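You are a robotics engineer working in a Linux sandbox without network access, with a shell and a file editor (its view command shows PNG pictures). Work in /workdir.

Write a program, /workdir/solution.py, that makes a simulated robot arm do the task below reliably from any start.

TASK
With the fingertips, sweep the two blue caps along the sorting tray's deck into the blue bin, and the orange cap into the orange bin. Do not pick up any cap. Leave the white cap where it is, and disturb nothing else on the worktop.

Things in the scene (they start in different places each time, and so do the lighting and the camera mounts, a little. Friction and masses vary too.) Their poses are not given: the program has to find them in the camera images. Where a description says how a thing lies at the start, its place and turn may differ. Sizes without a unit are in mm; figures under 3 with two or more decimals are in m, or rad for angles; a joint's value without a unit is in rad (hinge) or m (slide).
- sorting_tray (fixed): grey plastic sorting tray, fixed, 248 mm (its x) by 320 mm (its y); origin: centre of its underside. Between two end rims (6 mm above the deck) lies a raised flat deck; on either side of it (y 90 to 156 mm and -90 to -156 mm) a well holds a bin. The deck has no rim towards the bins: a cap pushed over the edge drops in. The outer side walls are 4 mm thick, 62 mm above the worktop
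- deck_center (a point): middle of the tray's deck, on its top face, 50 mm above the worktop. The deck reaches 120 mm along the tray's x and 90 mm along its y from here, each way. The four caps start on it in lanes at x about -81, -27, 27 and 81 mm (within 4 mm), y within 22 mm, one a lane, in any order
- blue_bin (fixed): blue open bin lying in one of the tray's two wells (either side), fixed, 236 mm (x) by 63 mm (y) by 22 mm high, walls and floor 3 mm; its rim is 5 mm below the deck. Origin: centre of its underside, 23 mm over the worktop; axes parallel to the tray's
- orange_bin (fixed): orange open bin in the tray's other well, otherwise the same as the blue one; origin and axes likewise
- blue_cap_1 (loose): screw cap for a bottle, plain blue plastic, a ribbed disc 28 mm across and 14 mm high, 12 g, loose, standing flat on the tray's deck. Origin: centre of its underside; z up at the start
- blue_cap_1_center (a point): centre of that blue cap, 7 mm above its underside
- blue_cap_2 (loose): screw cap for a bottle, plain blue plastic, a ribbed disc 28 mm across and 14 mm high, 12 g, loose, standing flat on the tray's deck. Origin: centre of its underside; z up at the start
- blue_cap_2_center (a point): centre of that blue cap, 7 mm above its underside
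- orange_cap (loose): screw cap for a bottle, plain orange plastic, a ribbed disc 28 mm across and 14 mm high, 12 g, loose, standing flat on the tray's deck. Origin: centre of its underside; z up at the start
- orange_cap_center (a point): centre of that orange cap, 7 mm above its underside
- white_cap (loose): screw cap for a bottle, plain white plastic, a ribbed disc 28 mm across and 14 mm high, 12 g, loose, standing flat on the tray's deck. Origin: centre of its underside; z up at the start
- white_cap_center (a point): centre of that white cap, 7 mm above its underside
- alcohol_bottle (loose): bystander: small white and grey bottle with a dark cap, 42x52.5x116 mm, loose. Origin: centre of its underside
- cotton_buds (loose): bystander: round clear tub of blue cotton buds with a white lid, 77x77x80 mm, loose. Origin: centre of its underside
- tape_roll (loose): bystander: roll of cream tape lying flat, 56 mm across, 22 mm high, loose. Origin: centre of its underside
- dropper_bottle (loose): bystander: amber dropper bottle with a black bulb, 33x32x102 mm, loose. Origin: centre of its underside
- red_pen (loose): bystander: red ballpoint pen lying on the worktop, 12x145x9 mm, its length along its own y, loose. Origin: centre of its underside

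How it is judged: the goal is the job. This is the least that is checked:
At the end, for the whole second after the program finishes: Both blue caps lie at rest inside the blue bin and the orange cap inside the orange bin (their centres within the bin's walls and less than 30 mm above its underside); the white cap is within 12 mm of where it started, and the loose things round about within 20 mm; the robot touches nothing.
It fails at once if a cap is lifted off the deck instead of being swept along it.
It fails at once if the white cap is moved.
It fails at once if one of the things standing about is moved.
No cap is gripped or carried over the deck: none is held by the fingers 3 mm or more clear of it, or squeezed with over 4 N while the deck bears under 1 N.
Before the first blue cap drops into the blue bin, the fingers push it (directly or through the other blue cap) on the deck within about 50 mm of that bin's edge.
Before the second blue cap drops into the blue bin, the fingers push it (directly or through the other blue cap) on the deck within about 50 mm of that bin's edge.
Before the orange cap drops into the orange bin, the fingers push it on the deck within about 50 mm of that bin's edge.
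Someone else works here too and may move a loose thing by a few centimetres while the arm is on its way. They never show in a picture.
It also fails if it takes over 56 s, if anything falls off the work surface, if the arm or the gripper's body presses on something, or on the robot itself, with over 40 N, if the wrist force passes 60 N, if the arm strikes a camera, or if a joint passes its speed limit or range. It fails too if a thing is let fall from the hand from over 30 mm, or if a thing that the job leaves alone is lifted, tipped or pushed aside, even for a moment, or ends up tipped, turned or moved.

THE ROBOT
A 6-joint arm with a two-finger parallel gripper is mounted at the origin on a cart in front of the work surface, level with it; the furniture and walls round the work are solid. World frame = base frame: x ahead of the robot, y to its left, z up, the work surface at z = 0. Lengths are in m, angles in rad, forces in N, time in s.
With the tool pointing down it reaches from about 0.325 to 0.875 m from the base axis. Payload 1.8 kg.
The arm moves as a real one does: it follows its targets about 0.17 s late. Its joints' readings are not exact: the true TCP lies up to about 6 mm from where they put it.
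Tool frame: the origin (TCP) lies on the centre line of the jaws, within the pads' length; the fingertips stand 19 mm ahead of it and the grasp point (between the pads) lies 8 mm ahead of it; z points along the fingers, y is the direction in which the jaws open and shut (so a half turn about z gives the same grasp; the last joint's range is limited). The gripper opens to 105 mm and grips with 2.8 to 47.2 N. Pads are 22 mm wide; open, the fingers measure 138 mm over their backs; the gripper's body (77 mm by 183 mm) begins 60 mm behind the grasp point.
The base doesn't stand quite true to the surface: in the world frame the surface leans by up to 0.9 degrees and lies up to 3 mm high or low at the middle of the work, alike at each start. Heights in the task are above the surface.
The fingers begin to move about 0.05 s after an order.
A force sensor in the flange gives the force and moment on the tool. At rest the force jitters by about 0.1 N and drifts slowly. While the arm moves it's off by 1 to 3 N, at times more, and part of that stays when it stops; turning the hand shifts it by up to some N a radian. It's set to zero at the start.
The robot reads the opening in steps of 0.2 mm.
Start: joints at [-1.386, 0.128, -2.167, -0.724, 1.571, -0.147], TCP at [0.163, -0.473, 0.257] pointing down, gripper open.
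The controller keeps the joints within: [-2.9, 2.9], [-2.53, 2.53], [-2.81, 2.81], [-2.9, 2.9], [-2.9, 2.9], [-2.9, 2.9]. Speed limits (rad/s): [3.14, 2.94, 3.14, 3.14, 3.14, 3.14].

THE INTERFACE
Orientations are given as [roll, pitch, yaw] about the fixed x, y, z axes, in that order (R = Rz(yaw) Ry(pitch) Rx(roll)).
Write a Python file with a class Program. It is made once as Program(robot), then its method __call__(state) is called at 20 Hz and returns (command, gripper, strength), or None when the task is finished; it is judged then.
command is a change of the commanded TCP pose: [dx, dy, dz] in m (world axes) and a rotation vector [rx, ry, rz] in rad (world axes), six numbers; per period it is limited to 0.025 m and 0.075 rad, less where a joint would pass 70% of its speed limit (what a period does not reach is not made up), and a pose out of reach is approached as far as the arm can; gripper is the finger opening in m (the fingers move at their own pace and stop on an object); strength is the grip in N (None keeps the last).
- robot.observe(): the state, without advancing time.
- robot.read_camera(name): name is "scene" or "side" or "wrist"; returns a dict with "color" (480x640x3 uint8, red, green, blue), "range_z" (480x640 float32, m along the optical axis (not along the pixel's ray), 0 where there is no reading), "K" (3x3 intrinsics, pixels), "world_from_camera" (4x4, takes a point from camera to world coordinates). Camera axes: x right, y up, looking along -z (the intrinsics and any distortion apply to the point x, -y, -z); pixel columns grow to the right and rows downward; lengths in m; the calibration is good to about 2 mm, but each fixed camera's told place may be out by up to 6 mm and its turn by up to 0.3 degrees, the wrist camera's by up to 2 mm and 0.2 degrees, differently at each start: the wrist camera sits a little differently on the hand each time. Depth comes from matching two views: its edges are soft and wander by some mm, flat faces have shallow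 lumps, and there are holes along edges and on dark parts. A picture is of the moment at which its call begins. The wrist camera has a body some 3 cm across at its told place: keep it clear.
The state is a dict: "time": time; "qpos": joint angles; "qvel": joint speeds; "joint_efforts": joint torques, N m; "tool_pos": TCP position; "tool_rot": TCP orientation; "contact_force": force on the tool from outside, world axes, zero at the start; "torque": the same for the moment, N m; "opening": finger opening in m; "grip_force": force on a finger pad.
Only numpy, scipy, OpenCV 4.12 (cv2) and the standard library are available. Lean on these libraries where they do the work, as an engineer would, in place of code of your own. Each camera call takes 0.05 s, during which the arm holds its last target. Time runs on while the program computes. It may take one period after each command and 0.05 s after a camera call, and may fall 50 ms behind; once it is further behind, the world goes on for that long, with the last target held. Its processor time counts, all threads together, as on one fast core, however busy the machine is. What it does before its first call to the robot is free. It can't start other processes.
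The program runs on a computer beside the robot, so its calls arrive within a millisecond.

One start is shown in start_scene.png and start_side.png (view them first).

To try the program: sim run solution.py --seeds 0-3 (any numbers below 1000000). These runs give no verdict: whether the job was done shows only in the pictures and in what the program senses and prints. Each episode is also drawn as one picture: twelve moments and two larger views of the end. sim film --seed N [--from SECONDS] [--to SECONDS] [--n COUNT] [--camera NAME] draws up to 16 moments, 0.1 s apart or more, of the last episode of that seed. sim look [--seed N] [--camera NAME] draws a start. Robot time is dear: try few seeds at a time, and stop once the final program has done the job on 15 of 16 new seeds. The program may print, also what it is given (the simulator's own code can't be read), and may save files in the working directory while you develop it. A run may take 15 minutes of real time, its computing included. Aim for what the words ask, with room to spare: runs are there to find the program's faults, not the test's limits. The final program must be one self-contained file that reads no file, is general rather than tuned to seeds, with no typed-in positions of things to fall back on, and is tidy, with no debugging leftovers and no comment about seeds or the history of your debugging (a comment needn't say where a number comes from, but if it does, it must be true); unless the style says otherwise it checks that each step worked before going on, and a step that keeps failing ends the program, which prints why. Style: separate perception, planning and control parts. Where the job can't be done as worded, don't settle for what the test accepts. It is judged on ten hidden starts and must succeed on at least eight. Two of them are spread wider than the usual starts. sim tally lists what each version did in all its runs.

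View /workdir/start_scene.png

View /workdir/start_side.png

```bash
cd /workdir; ls -la; sim --help; sim run --help; sim look --help; sim film --help; nproc; python3 -c "import matplotlib; print(1)"
```

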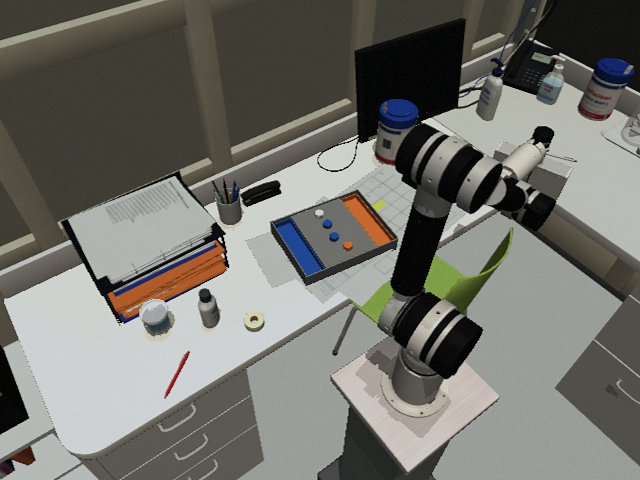

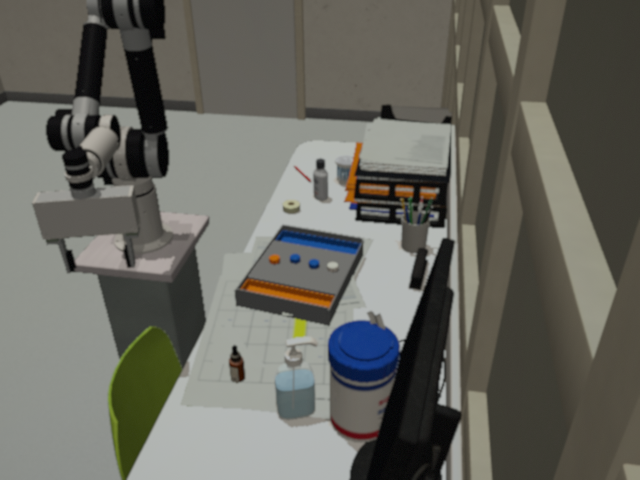

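```text
total 784
drwxr-xr-x  3 agent agent   4096 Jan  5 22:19 .
drwxr-xr-x 23 root  root    4096 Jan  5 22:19 ..
drwxr-xr-x  2 agent agent   4096 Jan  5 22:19 pics
-rw-r--r--  1 agent agent 470352 Jan  1  1970 start_scene.png
-rw-r--r--  1 agent agent 315622 Jan  1  1970 start_side.png
usage: sim [-h] {run,look,film,tally} ...

positional arguments:
  {run,look,film,tally}

options:
  -h, --help            show this help message and exit
usage: sim run [-h] [--seeds SEEDS] [--film] program

positional arguments:
  program

options:
  -h, --help     show this help message and exit
  --seeds SEEDS
  --film
usage: sim look [-h] [--seed SEED] [--camera CAMERA]

options:
  -h, --help       show this help message and exit
  --seed SEED
  --camera CAMERA
usage: sim film [-h] [--seed SEED] [--from START] [--to STOP] [--n N]
                [--camera CAMERA]

options:
  -h, --help       show this help message and exit
  --seed SEED
  --from START
  --to STOP
  --n N
  --camera CAMERA
4
Traceback (most recent call last):
  File "<string>", line 1, in <module>
    import matplotlib; print(1)
    ^^^^^^^^^^^^^^^^^
ModuleNotFoundError: No module named 'matplotlib'
```

```bash
cd /workdir; mkdir -p dev; cat > dev/cap.py <<'E'
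import numpy as np, pickle, time
class Program:
    def __init__(s, robot):
        s.r=robot
    def __call__(s, st):
        d={n:s.r.read_camera(n) for n in ("scene","side","wrist")}
        d['st']=st
        print(st)
        for n in ("scene","side","wrist"): print(n,d[n]['K'],d[n]['world_from_camera'],d[n].keys())
        pickle.dump(d,open('/workdir/dev/start_%d.pkl'%(time.time()*1000),'wb'))
        return None
E
time sim run dev/cap.py --seeds 0-5; ls dev pics
```

```text
seed 0: ran (1.45 s)
  peaks (forces smoothed over 0.04 s; joint_speed as a share of its limit): {'wrist_N': 0.01, 'joint_speed': 0.0}
  printed:
    {'time': 0.0, 'qpos': array([-1.38571296,  0.12877926, -2.1678786 , -0.72373536,  1.57080108,
           -0.14673805]), 'qvel': array([ 1.92271700e-03, -1.01916897e-03, -4.00903357e-03, -1.11771642e-03,
           -3.23703257e-03, -7.48029516e-05]), 'joint_efforts': array([-1.66600332e-02, -2.47338547e+01,  1.95070619e+01, -3.35261797e+00,
           -1.12090918e-02,  1.96601478e-02]), 'tool_pos': array([ 0.16278069, -0.47220739,  0.25660118]), 'tool_rot': array([-3.14127708e+00,  2.10262304e-03, -1.23897459e+00]), 'contact_force': array([0., 0., 0.]), 'torque': array([-6.93017145e-05, -9.75097264e-04,  5.89846476e-04]), 'grip_force': 0.0, 'opening': 0.105324}
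    scene [[524.58296219   0.         308.85868202]
     [  0.         524.58296219 239.62618766]
     [  0.           0.           1.        ]] [[-0.58382932  0.6076926  -0.53838001 -0.34452412]
     [-0.81138596 -0.45978113  0.36090738  0.52359746]
     [-0.02821622  0.64754229  0.76150694  1.26160397]
     [ 0.          0.          0.          1.        ]] dict_keys(['color', 'range_z', 'K', 'world_from_camera'])
    side [[596.94969842   0.         313.07483458]
     [  0.         596.94969842 239.01910469]
     [  0.           0.           1.        ]] [[ 0.98439113 -0.07735906  0.15808124  0.77572012]
     [ 0.17472405  0.53730412 -0.82509138 -1.37413863]
     [-0.02110941  0.83983323  0.5424339   0.94154589]
     [ 0.          0.          0.          1.        ]] dict_keys(['color', 'range_z', 'K', 'world_from_camera'])
    wrist [[415.68943541   0.         320.63897453]
     [  0.         415.68943541 235.93983287]
     [  0.           0.           1.        ]] [[-0.94539087  0.31126245  0.0967047   0.21395805]
     [-0.32593522 -0.90141844 -0.28497548 -0.54194569]
     [-0.00153076 -0.30093269  0.95364416  0.39157855]
     [ 0.          0.          0.          1.        ]] dict_keys(['color', 'range_z', 'K', 'world_from_camera'])
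seed 1: ran (1.45 s)
  peaks (forces smoothed over 0.04 s; joint_speed as a share of its limit): {'wrist_N': 0.01, 'joint_speed': 0.0}
  printed:
    {'time': 0.0, 'qpos': array([-1.38569501,  0.12879571, -2.16790363, -0.72375323,  1.57080615,
           -0.14669057]), 'qvel': array([-0.00060328,  0.00076148, -0.00347028,  0.00025052,  0.00379201,
            0.00311242]), 'joint_efforts': array([-5.95157017e-03, -2.47986087e+01,  1.95315023e+01, -3.34528451e+00,
            4.33588524e-02,  4.58929535e-02]), 'tool_pos': array([ 0.16278885, -0.47219732,  0.25658558]), 'tool_rot': array([-3.14126871e+00,  2.12525930e-03, -1.23900411e+00]), 'contact_force': array([0., 0., 0.]), 'torque': array([0.01130193, 0.00753419, 0.00425869]), 'grip_force': 0.0, 'opening': 0.105324}
    scene [[524.58296219   0.         308.85868202]
     [  0.         524.58296219 239.62618766]
     [  0.           0.           1.        ]] [[-0.54836105  0.62823586 -0.55192378 -0.32833955]
     [-0.83611919 -0.42319864  0.34900948  0.54194225]
     [-0.01431312  0.65285727  0.75734571  1.26446045]
     [ 0.          0.          0.          1.        ]] dict_keys(['color', 'range_z', 'K', 'world_from_camera'])
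    side [[596.94969842   0.         313.07483458]
     [  0.         596.94969842 239.01910469]
     [  0.           0.           1.        ]] [[ 0.98121507 -0.09909685  0.16551976  0.79341553]
     [ 0.19256241  0.55509811 -0.80918836 -1.36948327]
     [-0.01169168  0.8258607   0.56375297  0.96473237]
     [ 0.          0.          0.          1.        ]] dict_keys(['color', 'range_z', 'K', 'world_from_camera'])
    wrist [[415.68943541   0.         320.63897453]
     [  0.         415.68943541 235.93983287]
     [  0.           0.           1.        ]] [[-0.94539087  0.31126245  0.0967047   0.21395769]
     [-0.32593522 -0.90141844 -0.28497548 -0.54194589]
     [-0.00153076 -0.30093269  0.95364416  0.39158061]
     [ 0.          0.          0.          1.        ]] dict_keys(['color', 'range_z', 'K', 'world_from_camera'])
seed 2: ran (1.45 s)
  peaks (forces smoothed over 0.04 s; joint_speed as a share of its limit): {'wrist_N': 0.01, 'joint_speed': 0.0}
  printed:
    {'time': 0.0, 'qpos': array([-1.38567085,  0.12879632, -2.16789208, -0.72373703,  1.57078662,
           -0.14667617]), 'qvel': array([-0.00105879, -0.00151914,  0.00197183,  0.00172048,  0.00202207,
           -0.00276072]), 'joint_efforts': array([-1.64826363e-02, -2.48421371e+01,  1.95051321e+01, -3.35360240e+00,
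           -6.72833153e-03, -3.56631710e-02]), 'tool_pos': array([ 0.16279675, -0.4721956 ,  0.25658711]), 'tool_rot': array([-3.14128729e+00,  2.13332478e-03, -1.23899435e+00]), 'contact_force': array([0., 0., 0.]), 'torque': array([-0.0001735 ,  0.00164192,  0.00123816]), 'grip_force': 0.0, 'opening': 0.105324}
    scene [[524.58296219   0.         308.85868202]
     [  0.         524.58296219 239.62618766]
     [  0.           0.           1.        ]] [[-0.55414033  0.62926292 -0.54493731 -0.34914714]
     [-0.8323641  -0.4266727   0.35372363  0.52317281]
     [-0.00992471  0.64959879  0.76021242  1.27021352]
     [ 0.          0.          0.          1.        ]] dict_keys(['color', 'range_z', 'K', 'world_from_camera'])
    side [[596.94969842   0.         313.07483458]
     [  0.         596.94969842 239.01910469]
     [  0.           0.           1.        ]] [[ 0.9841035  -0.08323838  0.15688106  0.79847041]
     [ 0.17698703  0.53274659 -0.82756067 -1.37446399]
     [-0.01469304  0.84217126  0.5390099   0.95972201]
     [ 0.          0.          0.          1.        ]] dict_keys(['color', 'range_z', 'K', 'world_from_camera'])
    wrist [[415.68943541   0.         320.63897453]
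     [  0.         415.68943541 235.93983287]
     [  0.           0.           1.        ]] [[-0.94539087  0.31126245  0.0967047   0.21395657]
     [-0.32593522 -0.90141844 -0.28497548 -0.54194397]
     [-0.00153076 -0.30093269  0.95364416  0.39158308]
     [ 0.          0.          0.          1.        ]] dict_keys(['color', 'range_z', 'K', 'world_from_camera'])
seed 3: ran (1.45 s)
  peaks (forces smoothed over 0.04 s; joint_speed as a share of its limit): {'wrist_N': 0.01, 'joint_speed': 0.0}
  printed:
    {'time': 0.0, 'qpos': array([-1.38568826,  0.12879309, -2.16791001, -0.72373907,  1.57083031,
           -0.14670002]), 'qvel': array([-1.66035044e-03,  1.94264897e-03,  4.87193609e-05,  2.44760474e-03,
           -9.12878880e-04, -1.90291584e-03]), 'joint_efforts': array([-5.78129459e-02, -2.49152690e+01,  1.94940072e+01, -3.29820170e+00,
            1.65740648e-02, -7.17384259e-03]), 'tool_pos': array([ 0.16279573, -0.47219007,  0.25658116]), 'tool_rot': array([-3.14124217e+00,  2.13945419e-03, -1.23898789e+00]), 'contact_force': array([0., 0., 0.]), 'torque': array([-0.00889738,  0.00139358,  0.0067827 ]), 'grip_force': 0.0, 'opening': 0.105324}
    scene [[524.58296219   0.         308.85868202]
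     [  0.         524.58296219 239.62618766]
     [  0.           0.           1.        ]] [[-0.5328187   0.64476815 -0.54806775 -0.33957307]
     [-0.84620207 -0.40075082  0.35119914  0.53478624]
     [ 0.00680343  0.65090154  0.75913168  1.2745997 ]
     [ 0.          0.          0.          1.        ]] dict_keys(['color', 'range_z', 'K', 'world_from_camera'])
    side [[596.94969842   0.         313.07483458]
     [  0.         596.94969842 239.01910469]
     [  0.           0.           1.        ]] [[ 0.98244422 -0.11944764  0.14330254  0.7754071 ]
     [ 0.18541096  0.54017524 -0.82087361 -1.37687339]
     [ 0.02064293  0.8330324   0.55283894  0.95649567]
     [ 0.          0.          0.          1.        ]] dict_keys(['color', 'range_z', 'K', 'world_from_camera'])
    wrist [[415.68943541   0.         320.63897453]
     [  0.         415.68943541 235.93983287]
     [  0.           0.           1.        ]] [[-0.94539087  0.31126245  0.0967047   0.21395754]
     [-0.32593522 -0.90141844 -0.28497548 -0.54194494]
     [-0.00153076 -0.30093269  0.95364416  0.39157986]
     [ 0.          0.          0.          1.        ]] dict_keys(['color', 'range_z', 'K', 'world_from_camera'])
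seed 4: ran (1.45 s)
  peaks (forces smoothed over 0.04 s; joint_speed as a share of its limit): {'wrist_N': 0.01, 'joint_speed': 0.0}
  printed:
    {'time': 0.0, 'qpos': array([-1.38569078,  0.12879647, -2.16789715, -0.72372468,  1.57080989,
           -0.14670125]), 'qvel': array([-0.00030312,  0.00098254, -0.00139002, -0.00122795, -0.00187721,
            0.0007941 ]), 'joint_efforts': array([ -0.02509451, -24.88045145,  19.49378605,  -3.33401974,
            -0.05089044,  -0.02711474]), 'tool_pos': array([ 0.16279102, -0.47219355,  0.25658228]), 'tool_rot': array([-3.14126165e+00,  2.14728971e-03, -1.23898919e+00]), 'contact_force': array([0., 0., 0.]), 'torque': array([ 0.00157833, -0.002952  ,  0.01381389]), 'grip_force': 0.0, 'opening': 0.105324}
    scene [[524.58296219   0.         308.85868202]
     [  0.         524.58296219 239.62618766]
     [  0.           0.           1.        ]] [[-0.55783537  0.6314489  -0.53860188 -0.33302869]
     [-0.8299425  -0.42745441  0.35843853  0.54542875]
     [-0.00389214  0.64695828  0.76251546  1.28619133]
     [ 0.          0.          0.          1.        ]] dict_keys(['color', 'range_z', 'K', 'world_from_camera'])
    side [[596.94969842   0.         313.07483458]
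     [  0.         596.94969842 239.01910469]
     [  0.           0.           1.        ]] [[ 0.98076006 -0.12131333  0.15294697  0.78243557]
     [ 0.19448059  0.53918217 -0.81942656 -1.36822154]
     [ 0.01694109  0.83340606  0.55240142  0.96536636]
     [ 0.          0.          0.          1.        ]] dict_keys(['color', 'range_z', 'K', 'world_from_camera'])
    wrist [[415.68943541   0.         320.63897453]
     [  0.         415.68943541 235.93983287]
     [  0.           0.           1.        ]] [[-0.94539087  0.31126245  0.0967047   0.21395794]
     [-0.32593522 -0.90141844 -0.28497548 -0.54194674]
     [-0.00153076 -0.30093269  0.95364416  0.39158067]
     [ 0.          0.          0.          1.        ]] dict_keys(['color', 'range_z', 'K', 'world_from_camera'])
seed 5: ran (1.45 s)
  peaks (forces smoothed over 0.04 s; joint_speed as a share of its limit): {'wrist_N': 0.01, 'joint_speed': 0.0}
  printed:
    {'time': 0.0, 'qpos': array([-1.3856869 ,  0.12877743, -2.16790182, -0.72376645,  1.5708133 ,
           -0.1467238 ]), 'qvel': array([ 0.00108868,  0.00397264, -0.00213187, -0.0028577 ,  0.00093452,
           -0.00013224]), 'joint_efforts': array([-2.02100155e-02, -2.49709566e+01,  1.94443253e+01, -3.31125958e+00,
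           -6.41440648e-02,  2.28976512e-02]), 'tool_pos': array([ 0.16279475, -0.47219941,  0.2565981 ]), 'tool_rot': array([-3.14126643e+00,  2.09125428e-03, -1.23896278e+00]), 'contact_force': array([0., 0., 0.]), 'torque': array([-0.01329436, -0.00467577, -0.00113419]), 'grip_force': 0.0, 'opening': 0.105324}
    scene [[524.58296219   0.         308.85868202]
     [  0.         524.58296219 239.62618766]
     [  0.           0.           1.        ]] [[-0.55539049  0.61303659 -0.56189638 -0.33761429]
     [-0.83141509 -0.42318538  0.3600876   0.55123621]
     [-0.01703946  0.66715836  0.74472101  1.26323808]
     [ 0.          0.          0.          1.        ]] dict_keys(['color', 'range_z', 'K', 'world_from_camera'])
    side [[596.94969842   0.         313.07483458]
     [  0.         596.94969842 239.01910469]
     [  0.           0.           1.        ]] [[ 0.98118993 -0.08848781  0.1715699   0.80430202]
     [ 0.19219512  0.53107613 -0.82523886 -1.37947113]
     [-0.0180931   0.84269096  0.53809348  0.95041306]
     [ 0.          0.          0.          1.        ]] dict_keys(['color', 'range_z', 'K', 'world_from_camera'])
    wrist [[415.68943541   0.         320.63897453]
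     [  0.         415.68943541 235.93983287]
     [  0.           0.           1.        ]] [[-0.94539087  0.31126245  0.0967047   0.21395676]
     [-0.32593522 -0.90141844 -0.28497548 -0.54194372]
     [-0.00153076 -0.30093269  0.95364416  0.39158176]
     [ 0.          0.          0.          1.        ]] dict_keys(['color', 'range_z', 'K', 'world_from_camera'])
6 run
dev:
cap.py
start_1799187711369.pkl
start_1799187711428.pkl
start_1799187711438.pkl
start_1799187711489.pkl
start_1799187716330.pkl
start_1799187716505.pkl

pics:

real	0m12.516s
user	0m0.047s
sys	0m0.004s
```

```bash
cd /workdir; cat > dev/u.py <<'E'
import numpy as np, cv2, pickle, glob
def cloud(f):
    K=f['K'];z=f['range_z'];v,u=np.mgrid[:480,:640]
    p=np.stack([(u-K[0,2])/K[0,0]*z,-(v-K[1,2])/K[1,1]*z,-z],-1)
    T=f['world_from_camera'];return p@T[:3,:3].T+T[:3,3], z>0
E
cat > dev/a.py <<'E'
from u import *
rows=[]
for fn in sorted(glob.glob('start_*.pkl')):
    d=pickle.load(open(fn,'rb'))
    img=np.zeros((300,400,3),np.uint8);h=np.zeros((300,400),np.uint8)
    P=[];C=[]
    for n in('scene','side'):
        p,m=cloud(d[n]);P.append(p[m]);C.append(d[n]['color'][m])
    P=np.concatenate(P);C=np.concatenate(C);o=np.argsort(P[:,2]);P=P[o];C=C[o]
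    r=((1.1-P[:,0])/.004).astype(int);c=((.8-P[:,1])/.004).astype(int)
    k=(r>=0)&(r<300)&(c>=0)&(c<400)&(P[:,2]>-.1)
    img[r[k],c[k]]=C[k][:,::-1];h[r[k],c[k]]=np.clip(P[k,2]/.4*255,0,255)
    rows.append(np.hstack([img,cv2.applyColorMap(h,cv2.COLORMAP_JET)]))
cv2.imwrite('o.png',np.hstack([np.vstack(rows[:3]),np.vstack(rows[3:])]))
E
cd dev; python3 a.py; cd ..; sim look --seed 0 --camera wrist
```

View /workdir/dev/o.png

```text
picture: /workdir/pics/look_1.png
```

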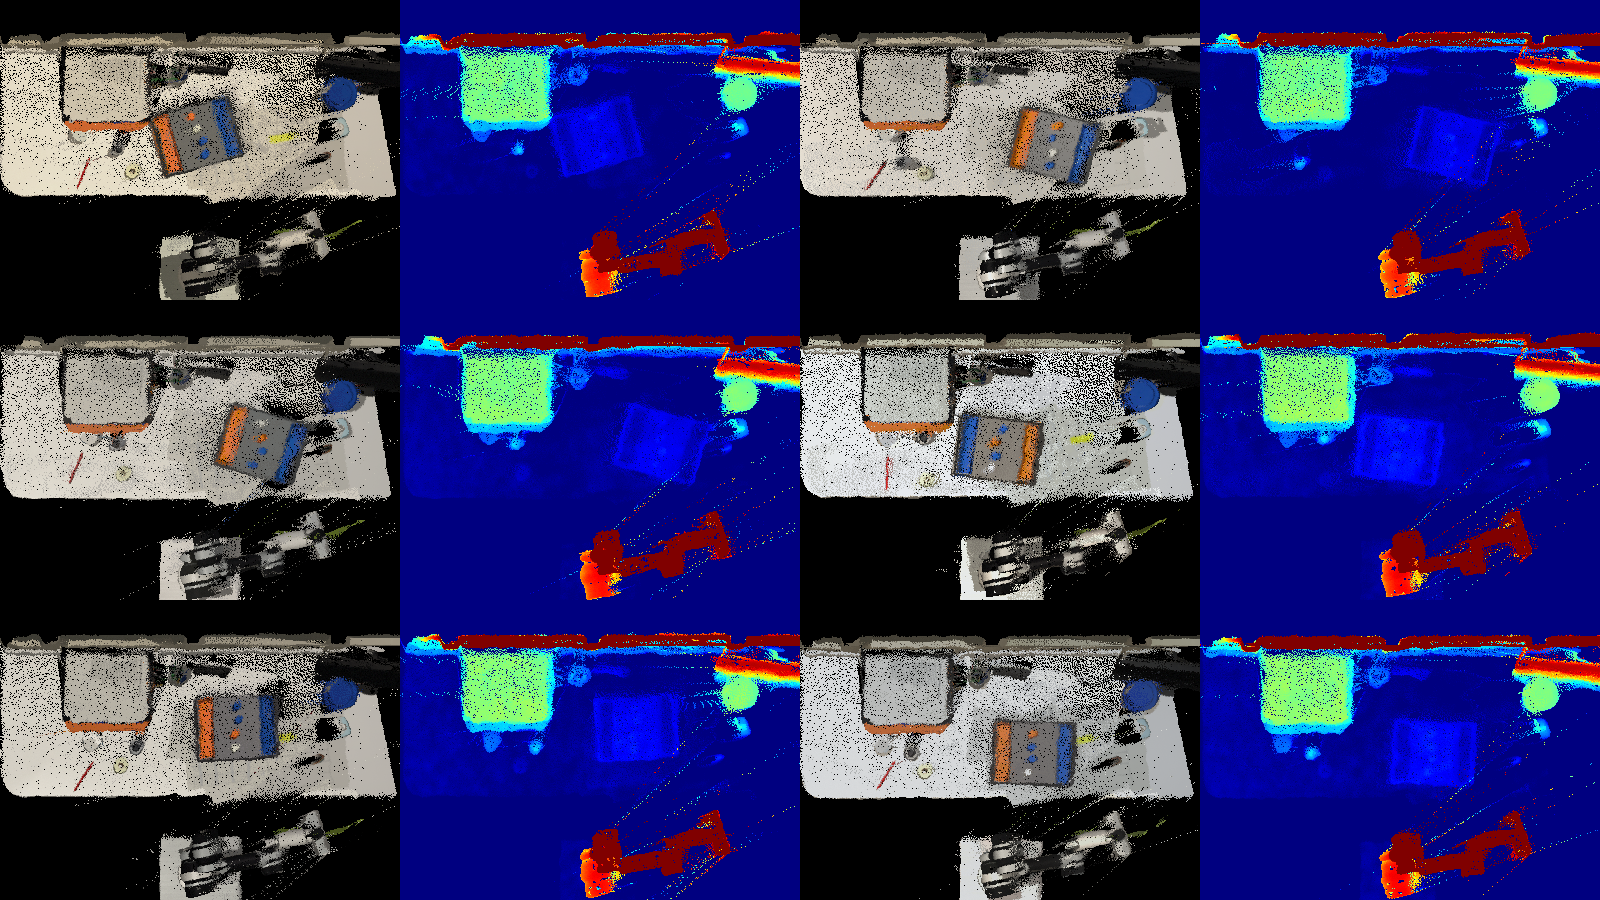

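View /workdir/pics/look_1.png

```bash
cd /workdir/dev; python3 -c "
from u import *
from scipy.spatial.transform import Rotation as R
d=pickle.load(open(sorted(glob.glob('start_*'))[0],'rb'))
T=np.eye(4);T[:3,:3]=R.from_euler('xyz',d['st']['tool_rot']).as_matrix();T[:3,3]=d['st']['tool_pos']
print(np.round(np.linalg.inv(T)@d['wrist']['world_from_camera'],4))
cv2.imwrite('o.png',cv2.resize(d['side']['color'][100:320,0:240,::-1],None,fx=4,fy=4,interpolation=cv2.INTER_CUBIC))
"
```

View /workdir/dev/o.png

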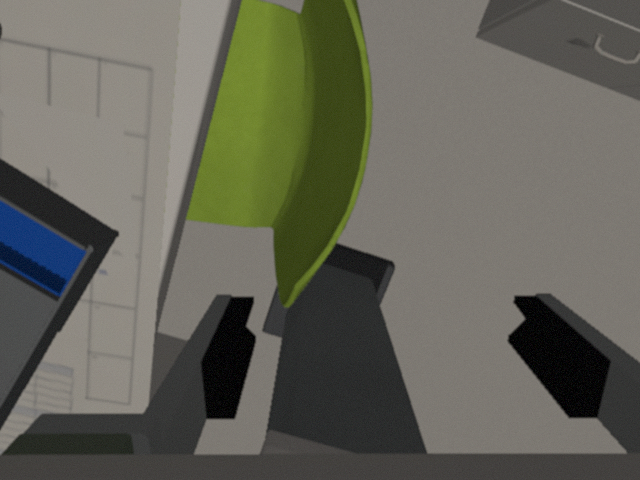

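```text
[[ 2.000e-04  9.543e-01  2.989e-01  8.230e-02]
 [ 1.000e+00 -6.000e-04  1.100e-03 -2.570e-02]
 [ 1.200e-03  2.989e-01 -9.543e-01 -1.352e-01]
 [ 0.000e+00  0.000e+00  0.000e+00  1.000e+00]]
```

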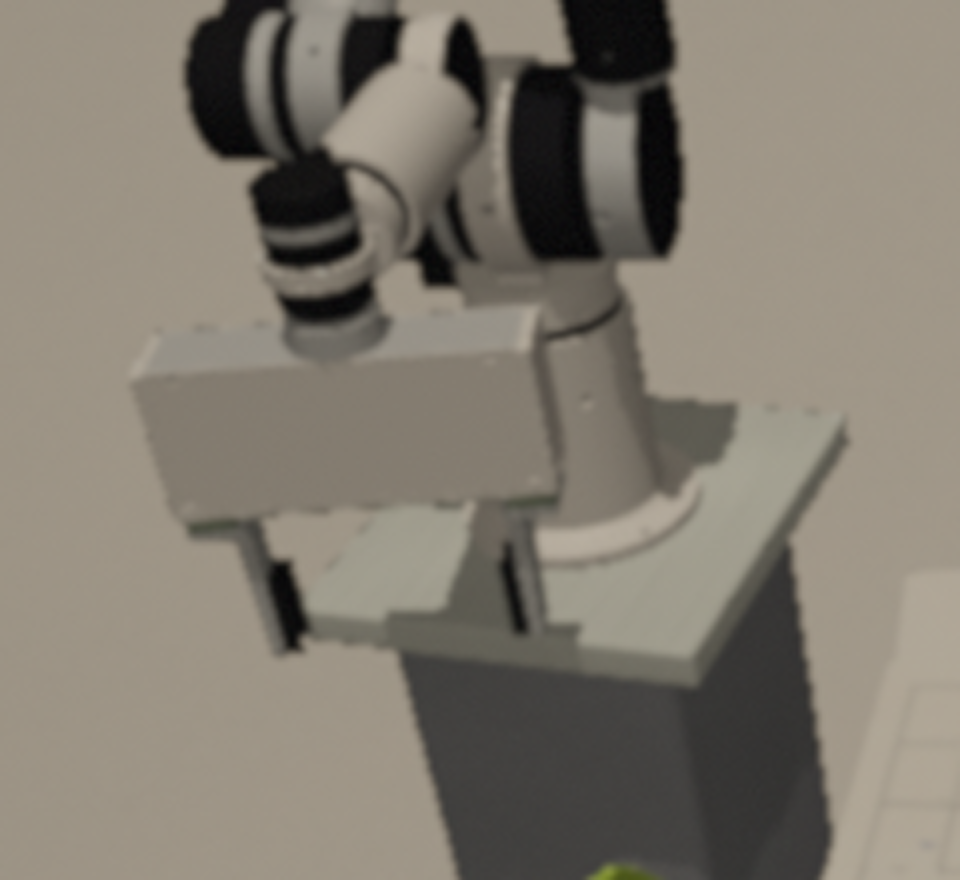

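```bash
cd /workdir; cat > dev/p1.py <<'E'
import numpy as np, pickle, time, cv2
from scipy.spatial.transform import Rotation as R
def cloud(f):
    K=f['K'];z=f['range_z'];v,u=np.mgrid[:480,:640]
    p=np.stack([(u-K[0,2])/K[0,0]*z,-(v-K[1,2])/K[1,1]*z,-z],-1)
    T=f['world_from_camera'];return p@T[:3,:3].T+T[:3,3], z>0
def coarse(fs):
    c=.005; N=(200,300); g=np.zeros(N,np.float32)
    for f in fs:
        p,m=cloud(f); hsv=cv2.cvtColor(f['color'],cv2.COLOR_RGB2HSV)
        m&=(p[...,2]>.01)&(p[...,2]<.06)
        for s,lo,hi in((1,(100,130,35),(122,255,255)),(-1,(4,140,60),(20,255,255))):
            q=p[m&(cv2.inRange(hsv,lo,hi)>0)]
            g[np.histogram2d(q[:,0],q[:,1],N,[[0,1],[-.75,.75]])[0]>0]=s
    X,Y=np.mgrid[-42:43,-42:43]*c; best=(0,)
    for a in np.radians(np.arange(-90,90,3)):
        x=X*np.cos(a)+Y*np.sin(a);y=-X*np.sin(a)+Y*np.cos(a)
        k=(np.sign(y)*((abs(x)<.118)&(abs(abs(y)-.123)<.032))).astype(np.float32)
        r=cv2.filter2D(g,-1,k/abs(k).sum(),borderType=cv2.BORDER_CONSTANT)
        i=np.unravel_index(abs(r).argmax(),N)
        best=max(best,(abs(r[i]),(i[0]+.5)*c,(i[1]+.5)*c-.75,a,np.sign(r[i])))
    return best
class Program:
    def __init__(s, robot):
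        s.r=robot; s.g=s.run(); s.op=.105; s.d=[]
    def __call__(s, st):
        s.st=st
        return next(s.g,None)
    def move(s,p,yaw,T):
        Rt=R.from_euler('xyz',[np.pi,0,yaw]); dp=np.array(p)-s.p; dr=(Rt*s.R.inv()).as_rotvec()
        t=np.linspace(0,1,int(T*20)+1); u=t*t*(3-2*t)
        for k in np.diff(u): yield np.r_[dp*k,dr*k],s.op,10
        s.p=np.array(p);s.R=Rt
        for i in range(12): yield np.zeros(6),s.op,10
        print(s.st['time'],s.p,s.st['tool_pos']-s.p,s.st['qpos'],s.st['contact_force'])
    def snap(s):
        d={n:s.r.read_camera(n) for n in ("scene","side","wrist")};d['st']=s.st;s.d.append(d);return d
    def run(s):
        np.set_printoptions(precision=4,suppress=True,linewidth=200)
        s.p=s.st['tool_pos'].copy();s.R=R.from_euler('xyz',s.st['tool_rot'])
        d=s.snap(); b=coarse([d['scene'],d['side']]);print(b,s.r.observe()['time'])
        _,x,y,a,sg=b; yaw=a-np.pi/2
        ex=np.array([np.cos(a),np.sin(a),0]);ey=np.array([-np.sin(a),np.cos(a),0]);c=np.array([x,y,0]);z=np.array([0,0,1])
        yield from s.move(c+.28*z+.025*ex,yaw,2.5);s.snap()
        s.op=0
        yield from s.move(c+.28*z+.025*ex,yaw,1);s.snap()
        s.op=.012
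        yield from s.move(c+.12*z-.05*ey,yaw,1.5);s.snap()
        yield from s.move(c+.12*z+.065*ey,yaw,1);s.snap()
        yield from s.move(c+.085*z+.065*ey,yaw,1);s.snap()
        f0=s.st['contact_force'][2]
        for i in range(70):
            s.p[2]-=.0004
            yield np.r_[0,0,-.0004,0,0,0],s.op,10
            if s.st['contact_force'][2]-f0>3:break
        print('touch',s.st['tool_pos'],s.st['contact_force']);s.snap()
        yield from s.move(c+.12*z+.065*ey,yaw,1)
        pickle.dump(s.d,open('/workdir/dev/w_%d.pkl'%(x*1e3),'wb'))
E
cd dev; python3 -c "
from p1 import *
import glob
for fn in sorted(glob.glob('start_*')):
    d=pickle.load(open(fn,'rb'));t=time.time();print(coarse([d['scene'],d['side']]),time.time()-t)
"; cd ..; sim run dev/p1.py --seeds 0-2
```

```text
(np.float32(0.91652894), np.float64(0.5575), np.float64(0.012500000000000067), np.float64(0.2617993877991494), np.float32(-1.0)) 0.20973920822143555
(np.float32(0.87334436), np.float64(0.5225), np.float64(-0.24249999999999994), np.float64(-0.3141592653589793), np.float32(-1.0)) 0.1818528175354004
(np.float32(0.9379432), np.float64(0.5925), np.float64(-0.14749999999999996), np.float64(0.0), np.float32(-1.0)) 0.1844499111175537
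(np.float32(0.78512394), np.float64(0.5175), np.float64(-0.21250000000000002), np.float64(-0.2617993877991494), np.float32(-1.0)) 0.18152594566345215
(np.float32(0.93140495), np.float64(0.5075000000000001), np.float64(0.007500000000000062), np.float64(-0.10471975511965978), np.float32(1.0)) 0.17504048347473145
(np.float32(0.93617016), np.float64(0.4875), np.float64(-0.13249999999999995), np.float64(0.0), np.float32(-1.0)) 0.1745460033416748
seed 0: ran (17.34 s, 0.14 s of it while the program computed)
  peaks (forces smoothed over 0.04 s; joint_speed as a share of its limit): {'wrist_N': 27.61, 'joint_speed': 0.29}
  printed:
    (np.float32(0.87334436), np.float64(0.5225), np.float64(-0.24249999999999994), np.float64(-0.3141592653589793), np.float32(-1.0)) 0.2917
    3.3917 [ 0.5463 -0.2502  0.28  ] [ 0.0001 -0.0006  0.0012] [-0.5517  0.3158 -1.8239 -0.5696  1.5688  1.3335] [ 4.3657 -2.3502  0.1753]
    5.1417 [ 0.5463 -0.2502  0.28  ] [ 0.0001 -0.0005  0.0009] [-0.5514  0.3163 -1.8237 -0.5694  1.5687  1.3335] [ 4.0851 -2.2246 -0.0824]
    7.3917 [ 0.507  -0.2901  0.12  ] [ 0.0003 -0.0006  0.0014] [-0.6448  0.6041 -2.0426 -1.0773  1.5687  1.2401] [ 4.2624 -2.1159  0.1198]
    9.1417 [ 0.5426 -0.1807  0.12  ] [ 0.     -0.0008  0.0009] [-0.4501  0.5883 -2.0838 -1.1013  1.5687  1.4354] [ 4.1273 -2.1824  0.1646]
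    10.8917 [ 0.5426 -0.1807  0.085 ] [ 0.0004 -0.      0.0011] [-0.4486  0.6813 -2.0914 -1.2023  1.5687  1.4354] [ 4.1402 -2.3007  0.6013]
    touch [ 0.542  -0.1813  0.0609] [ 0.6774 -0.2999  6.4493]
    16.0417 [ 0.5426 -0.1807  0.12  ] [-0.0003 -0.0008  0.0004] [-0.4503  0.589  -2.0841 -1.1012  1.5687  1.4354] [ 4.3223 -2.4397 -0.2638]
seed 1: ran (16.87 s, 0.12 s of it while the program computed)
  peaks (forces smoothed over 0.04 s; joint_speed as a share of its limit): {'wrist_N': 31.47, 'joint_speed': 0.3}
  printed:
    (np.float32(0.91652894), np.float64(0.5575), np.float64(0.012500000000000067), np.float64(0.2617993877991494), np.float32(-1.0)) 0.2667
    3.3667 [0.5816 0.019  0.28  ] [ 0.     -0.0007  0.0012] [-0.0938  0.2728 -1.8852 -0.5883  1.5688  1.2155] [-0.631  -0.0443  0.3342]
    5.1167 [0.5816 0.019  0.28  ] [ 0.0001 -0.0005  0.0009] [-0.0935  0.2735 -1.8848 -0.588   1.5687  1.2155] [-0.2664  0.0987  0.2423]
    7.3667 [ 0.5704 -0.0358  0.12  ] [ 0.0003 -0.0005  0.0015] [-0.191   0.5869 -2.0857 -1.1034  1.5687  1.118 ] [-0.3608 -0.0363  0.3229]
    9.1167 [0.5407 0.0753 0.12  ] [ 0.0001 -0.0008  0.0009] [ 0.0034  0.5544 -2.1704 -1.1542  1.5687  1.3129] [-0.201  -0.3027  0.111 ]
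    10.8667 [0.5407 0.0753 0.085 ] [0.0001 0.     0.0012] [ 0.0048  0.6549 -2.1783 -1.2632  1.5687  1.3129] [-0.3259  0.0372  0.0095]
    touch [0.5405 0.0743 0.0646] [-3.9325 -0.0705  6.3938]
    15.5667 [0.5407 0.0753 0.12  ] [-0.0001 -0.0009  0.0004] [ 0.0032  0.5551 -2.1706 -1.1542  1.5688  1.3129] [-0.3327 -0.3347 -0.3188]
seed 2: ran (17.31 s, 0.16 s of it while the program computed)
  peaks (forces smoothed over 0.04 s; joint_speed as a share of its limit): {'wrist_N': 32.07, 'joint_speed': 0.29}
  printed:
    (np.float32(0.78512394), np.float64(0.5175), np.float64(-0.21250000000000002), np.float64(-0.2617993877991494), np.float32(-1.0)) 0.3083
    3.4083 [ 0.5416 -0.219   0.28  ] [ 0.     -0.0006  0.0012] [-0.5099  0.2786 -1.877  -0.5856  1.5687  1.323 ] [-0.557  -0.8696  0.2333]
    5.1583 [ 0.5416 -0.219   0.28  ] [ 0.0001 -0.0005  0.0009] [-0.5096  0.2791 -1.8769 -0.5854  1.5687  1.323 ] [-0.9789 -1.0939  0.5199]
    7.4083 [ 0.5046 -0.2608  0.12  ] [ 0.0003 -0.0006  0.0014] [-0.606   0.5824 -2.0968 -1.1097  1.5687  1.2266] [-1.2004 -0.4147  0.4939]
    9.1583 [ 0.5343 -0.1497  0.12  ] [ 0.     -0.0008  0.0009] [-0.4059  0.566  -2.14   -1.1353  1.5687  1.4273] [-0.3775 -1.4055 -0.3721]
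    10.9083 [ 0.5343 -0.1497  0.085 ] [ 0.0003 -0.      0.0011] [-0.4044  0.6638 -2.1479 -1.2413  1.5687  1.4273] [-0.7085 -1.3065 -0.0489]
    touch [ 0.5338 -0.1504  0.0614] [-7.8103  2.04   11.5481]
    16.0083 [ 0.5343 -0.1497  0.12  ] [-0.0003 -0.0009  0.0004] [-0.4061  0.5667 -2.1403 -1.1353  1.5684  1.4274] [-0.9861 -0.7172  0.0559]
seed 0 drawn, picture: /workdir/pics/film_9_0.png
seed 1 drawn, picture: /workdir/pics/film_9_1.png
seed 2 drawn, picture: /workdir/pics/film_9_2.png
3 run
```

```bash
cd /workdir/dev; cat > b.py <<'E'
from u import *
np.set_printoptions(precision=4,suppress=True)
rows=[]
for fn in sorted(glob.glob('w_*')):
    D=pickle.load(open(fn,'rb'))
    rows.append(np.hstack([D[i]['wrist']['color'][...,::-1] for i in (2,3,5)]))
    tp=D[-1]['st']['tool_pos'];print(fn,'tip',tp[2]-.019)
    for d in D[1:]:
        p,m=cloud(d['wrist']);hsv=cv2.cvtColor(d['wrist']['color'],cv2.COLOR_RGB2HSV)
        c=(D[3]['st']['tool_pos']+D[4]['st']['tool_pos'])/2
        m&=(np.linalg.norm(p[...,:2]-c[:2],axis=-1)<.08)&(abs(p[...,2]-.045)<.012)
        q=p[m];A=np.c_[q[:,:2]-tp[:2],np.ones(len(q))];k=abs(q[:,2]-np.median(q[:,2]))<.004
        for i in range(3):
            w=np.linalg.lstsq(A[k],q[k,2],rcond=None)[0];r=q[:,2]-A@w;k=abs(r)<.003
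        print(w,r[k].std(),k.sum(),np.median(hsv[m],0))
cv2.imwrite('o.png',np.vstack(rows))
o=[]
for i in (2,3,5):
    p,m=cloud(D[i]['wrist']);o.append(cv2.applyColorMap(np.clip((p[...,2]-.015)/.06*255,0,255).astype('u1'),cv2.COLORMAP_JET)*m[...,None])
cv2.imwrite('o2.png',np.hstack(o))
E
python3 b.py
```

View /workdir/dev/o.png

View /workdir/dev/o2.png

View /workdir/pics/film_9_1.png

```text
w_517.pkl tip 0.04241625505190169
[-0.0083  0.0178  0.0443] 0.0008367532476517168 20659 [ 15.  20. 102.]
[-0.0088  0.0173  0.0442] 0.0008493830062458235 20595 [ 15.  20. 101.]
[-0.0087  0.0206  0.0439] 0.0007132522221496056 27014 [ 15.  19. 146.]
[-0.0095  0.0178  0.0434] 0.0007077096617940878 69435 [16. 19. 72.]
[-0.0094  0.018   0.0432] 0.0006921814920325601 89511 [15. 18. 77.]
[-0.0094  0.0181  0.0431] 0.0006870312185896797 110891 [17. 18. 76.]
w_522.pkl tip 0.04188854950382011
[-0.0047  0.0175  0.0408] 0.0008486472187114451 20566 [75.  8. 90.]
[-0.0049  0.0178  0.0408] 0.00085178543945417 20540 [75.  8. 91.]
[-0.0043  0.0199  0.042 ] 0.0007101622241237161 26380 [ 70.   6. 133.]
[-0.0048  0.0174  0.0415] 0.0007133097210597235 68628 [ 70.   6. 119.]
[-0.0047  0.0175  0.0417] 0.0006952185532310292 88389 [ 70.   6. 123.]
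[-0.0047  0.0178  0.0418] 0.0006867841273966657 109992 [ 70.   6. 127.]
w_557.pkl tip 0.04563419475887595
[-0.0081  0.0173  0.0444] 0.0008443041909111728 20615 [ 14.  25. 118.]
[-0.008   0.0169  0.0444] 0.0008552997366912103 20658 [ 14.  24. 123.]
[-0.0084  0.0193  0.0456] 0.0007050562774098684 27466 [ 15.  23. 112.]
[-0.0082  0.017   0.0451] 0.0007138339619230669 69563 [ 15.  24. 126.]
[-0.0084  0.0176  0.0453] 0.0006948097394133678 89887 [ 15.  24. 128.]
[-0.0085  0.0177  0.0455] 0.0006842700168847011 108483 [ 15.  24. 128.]
```

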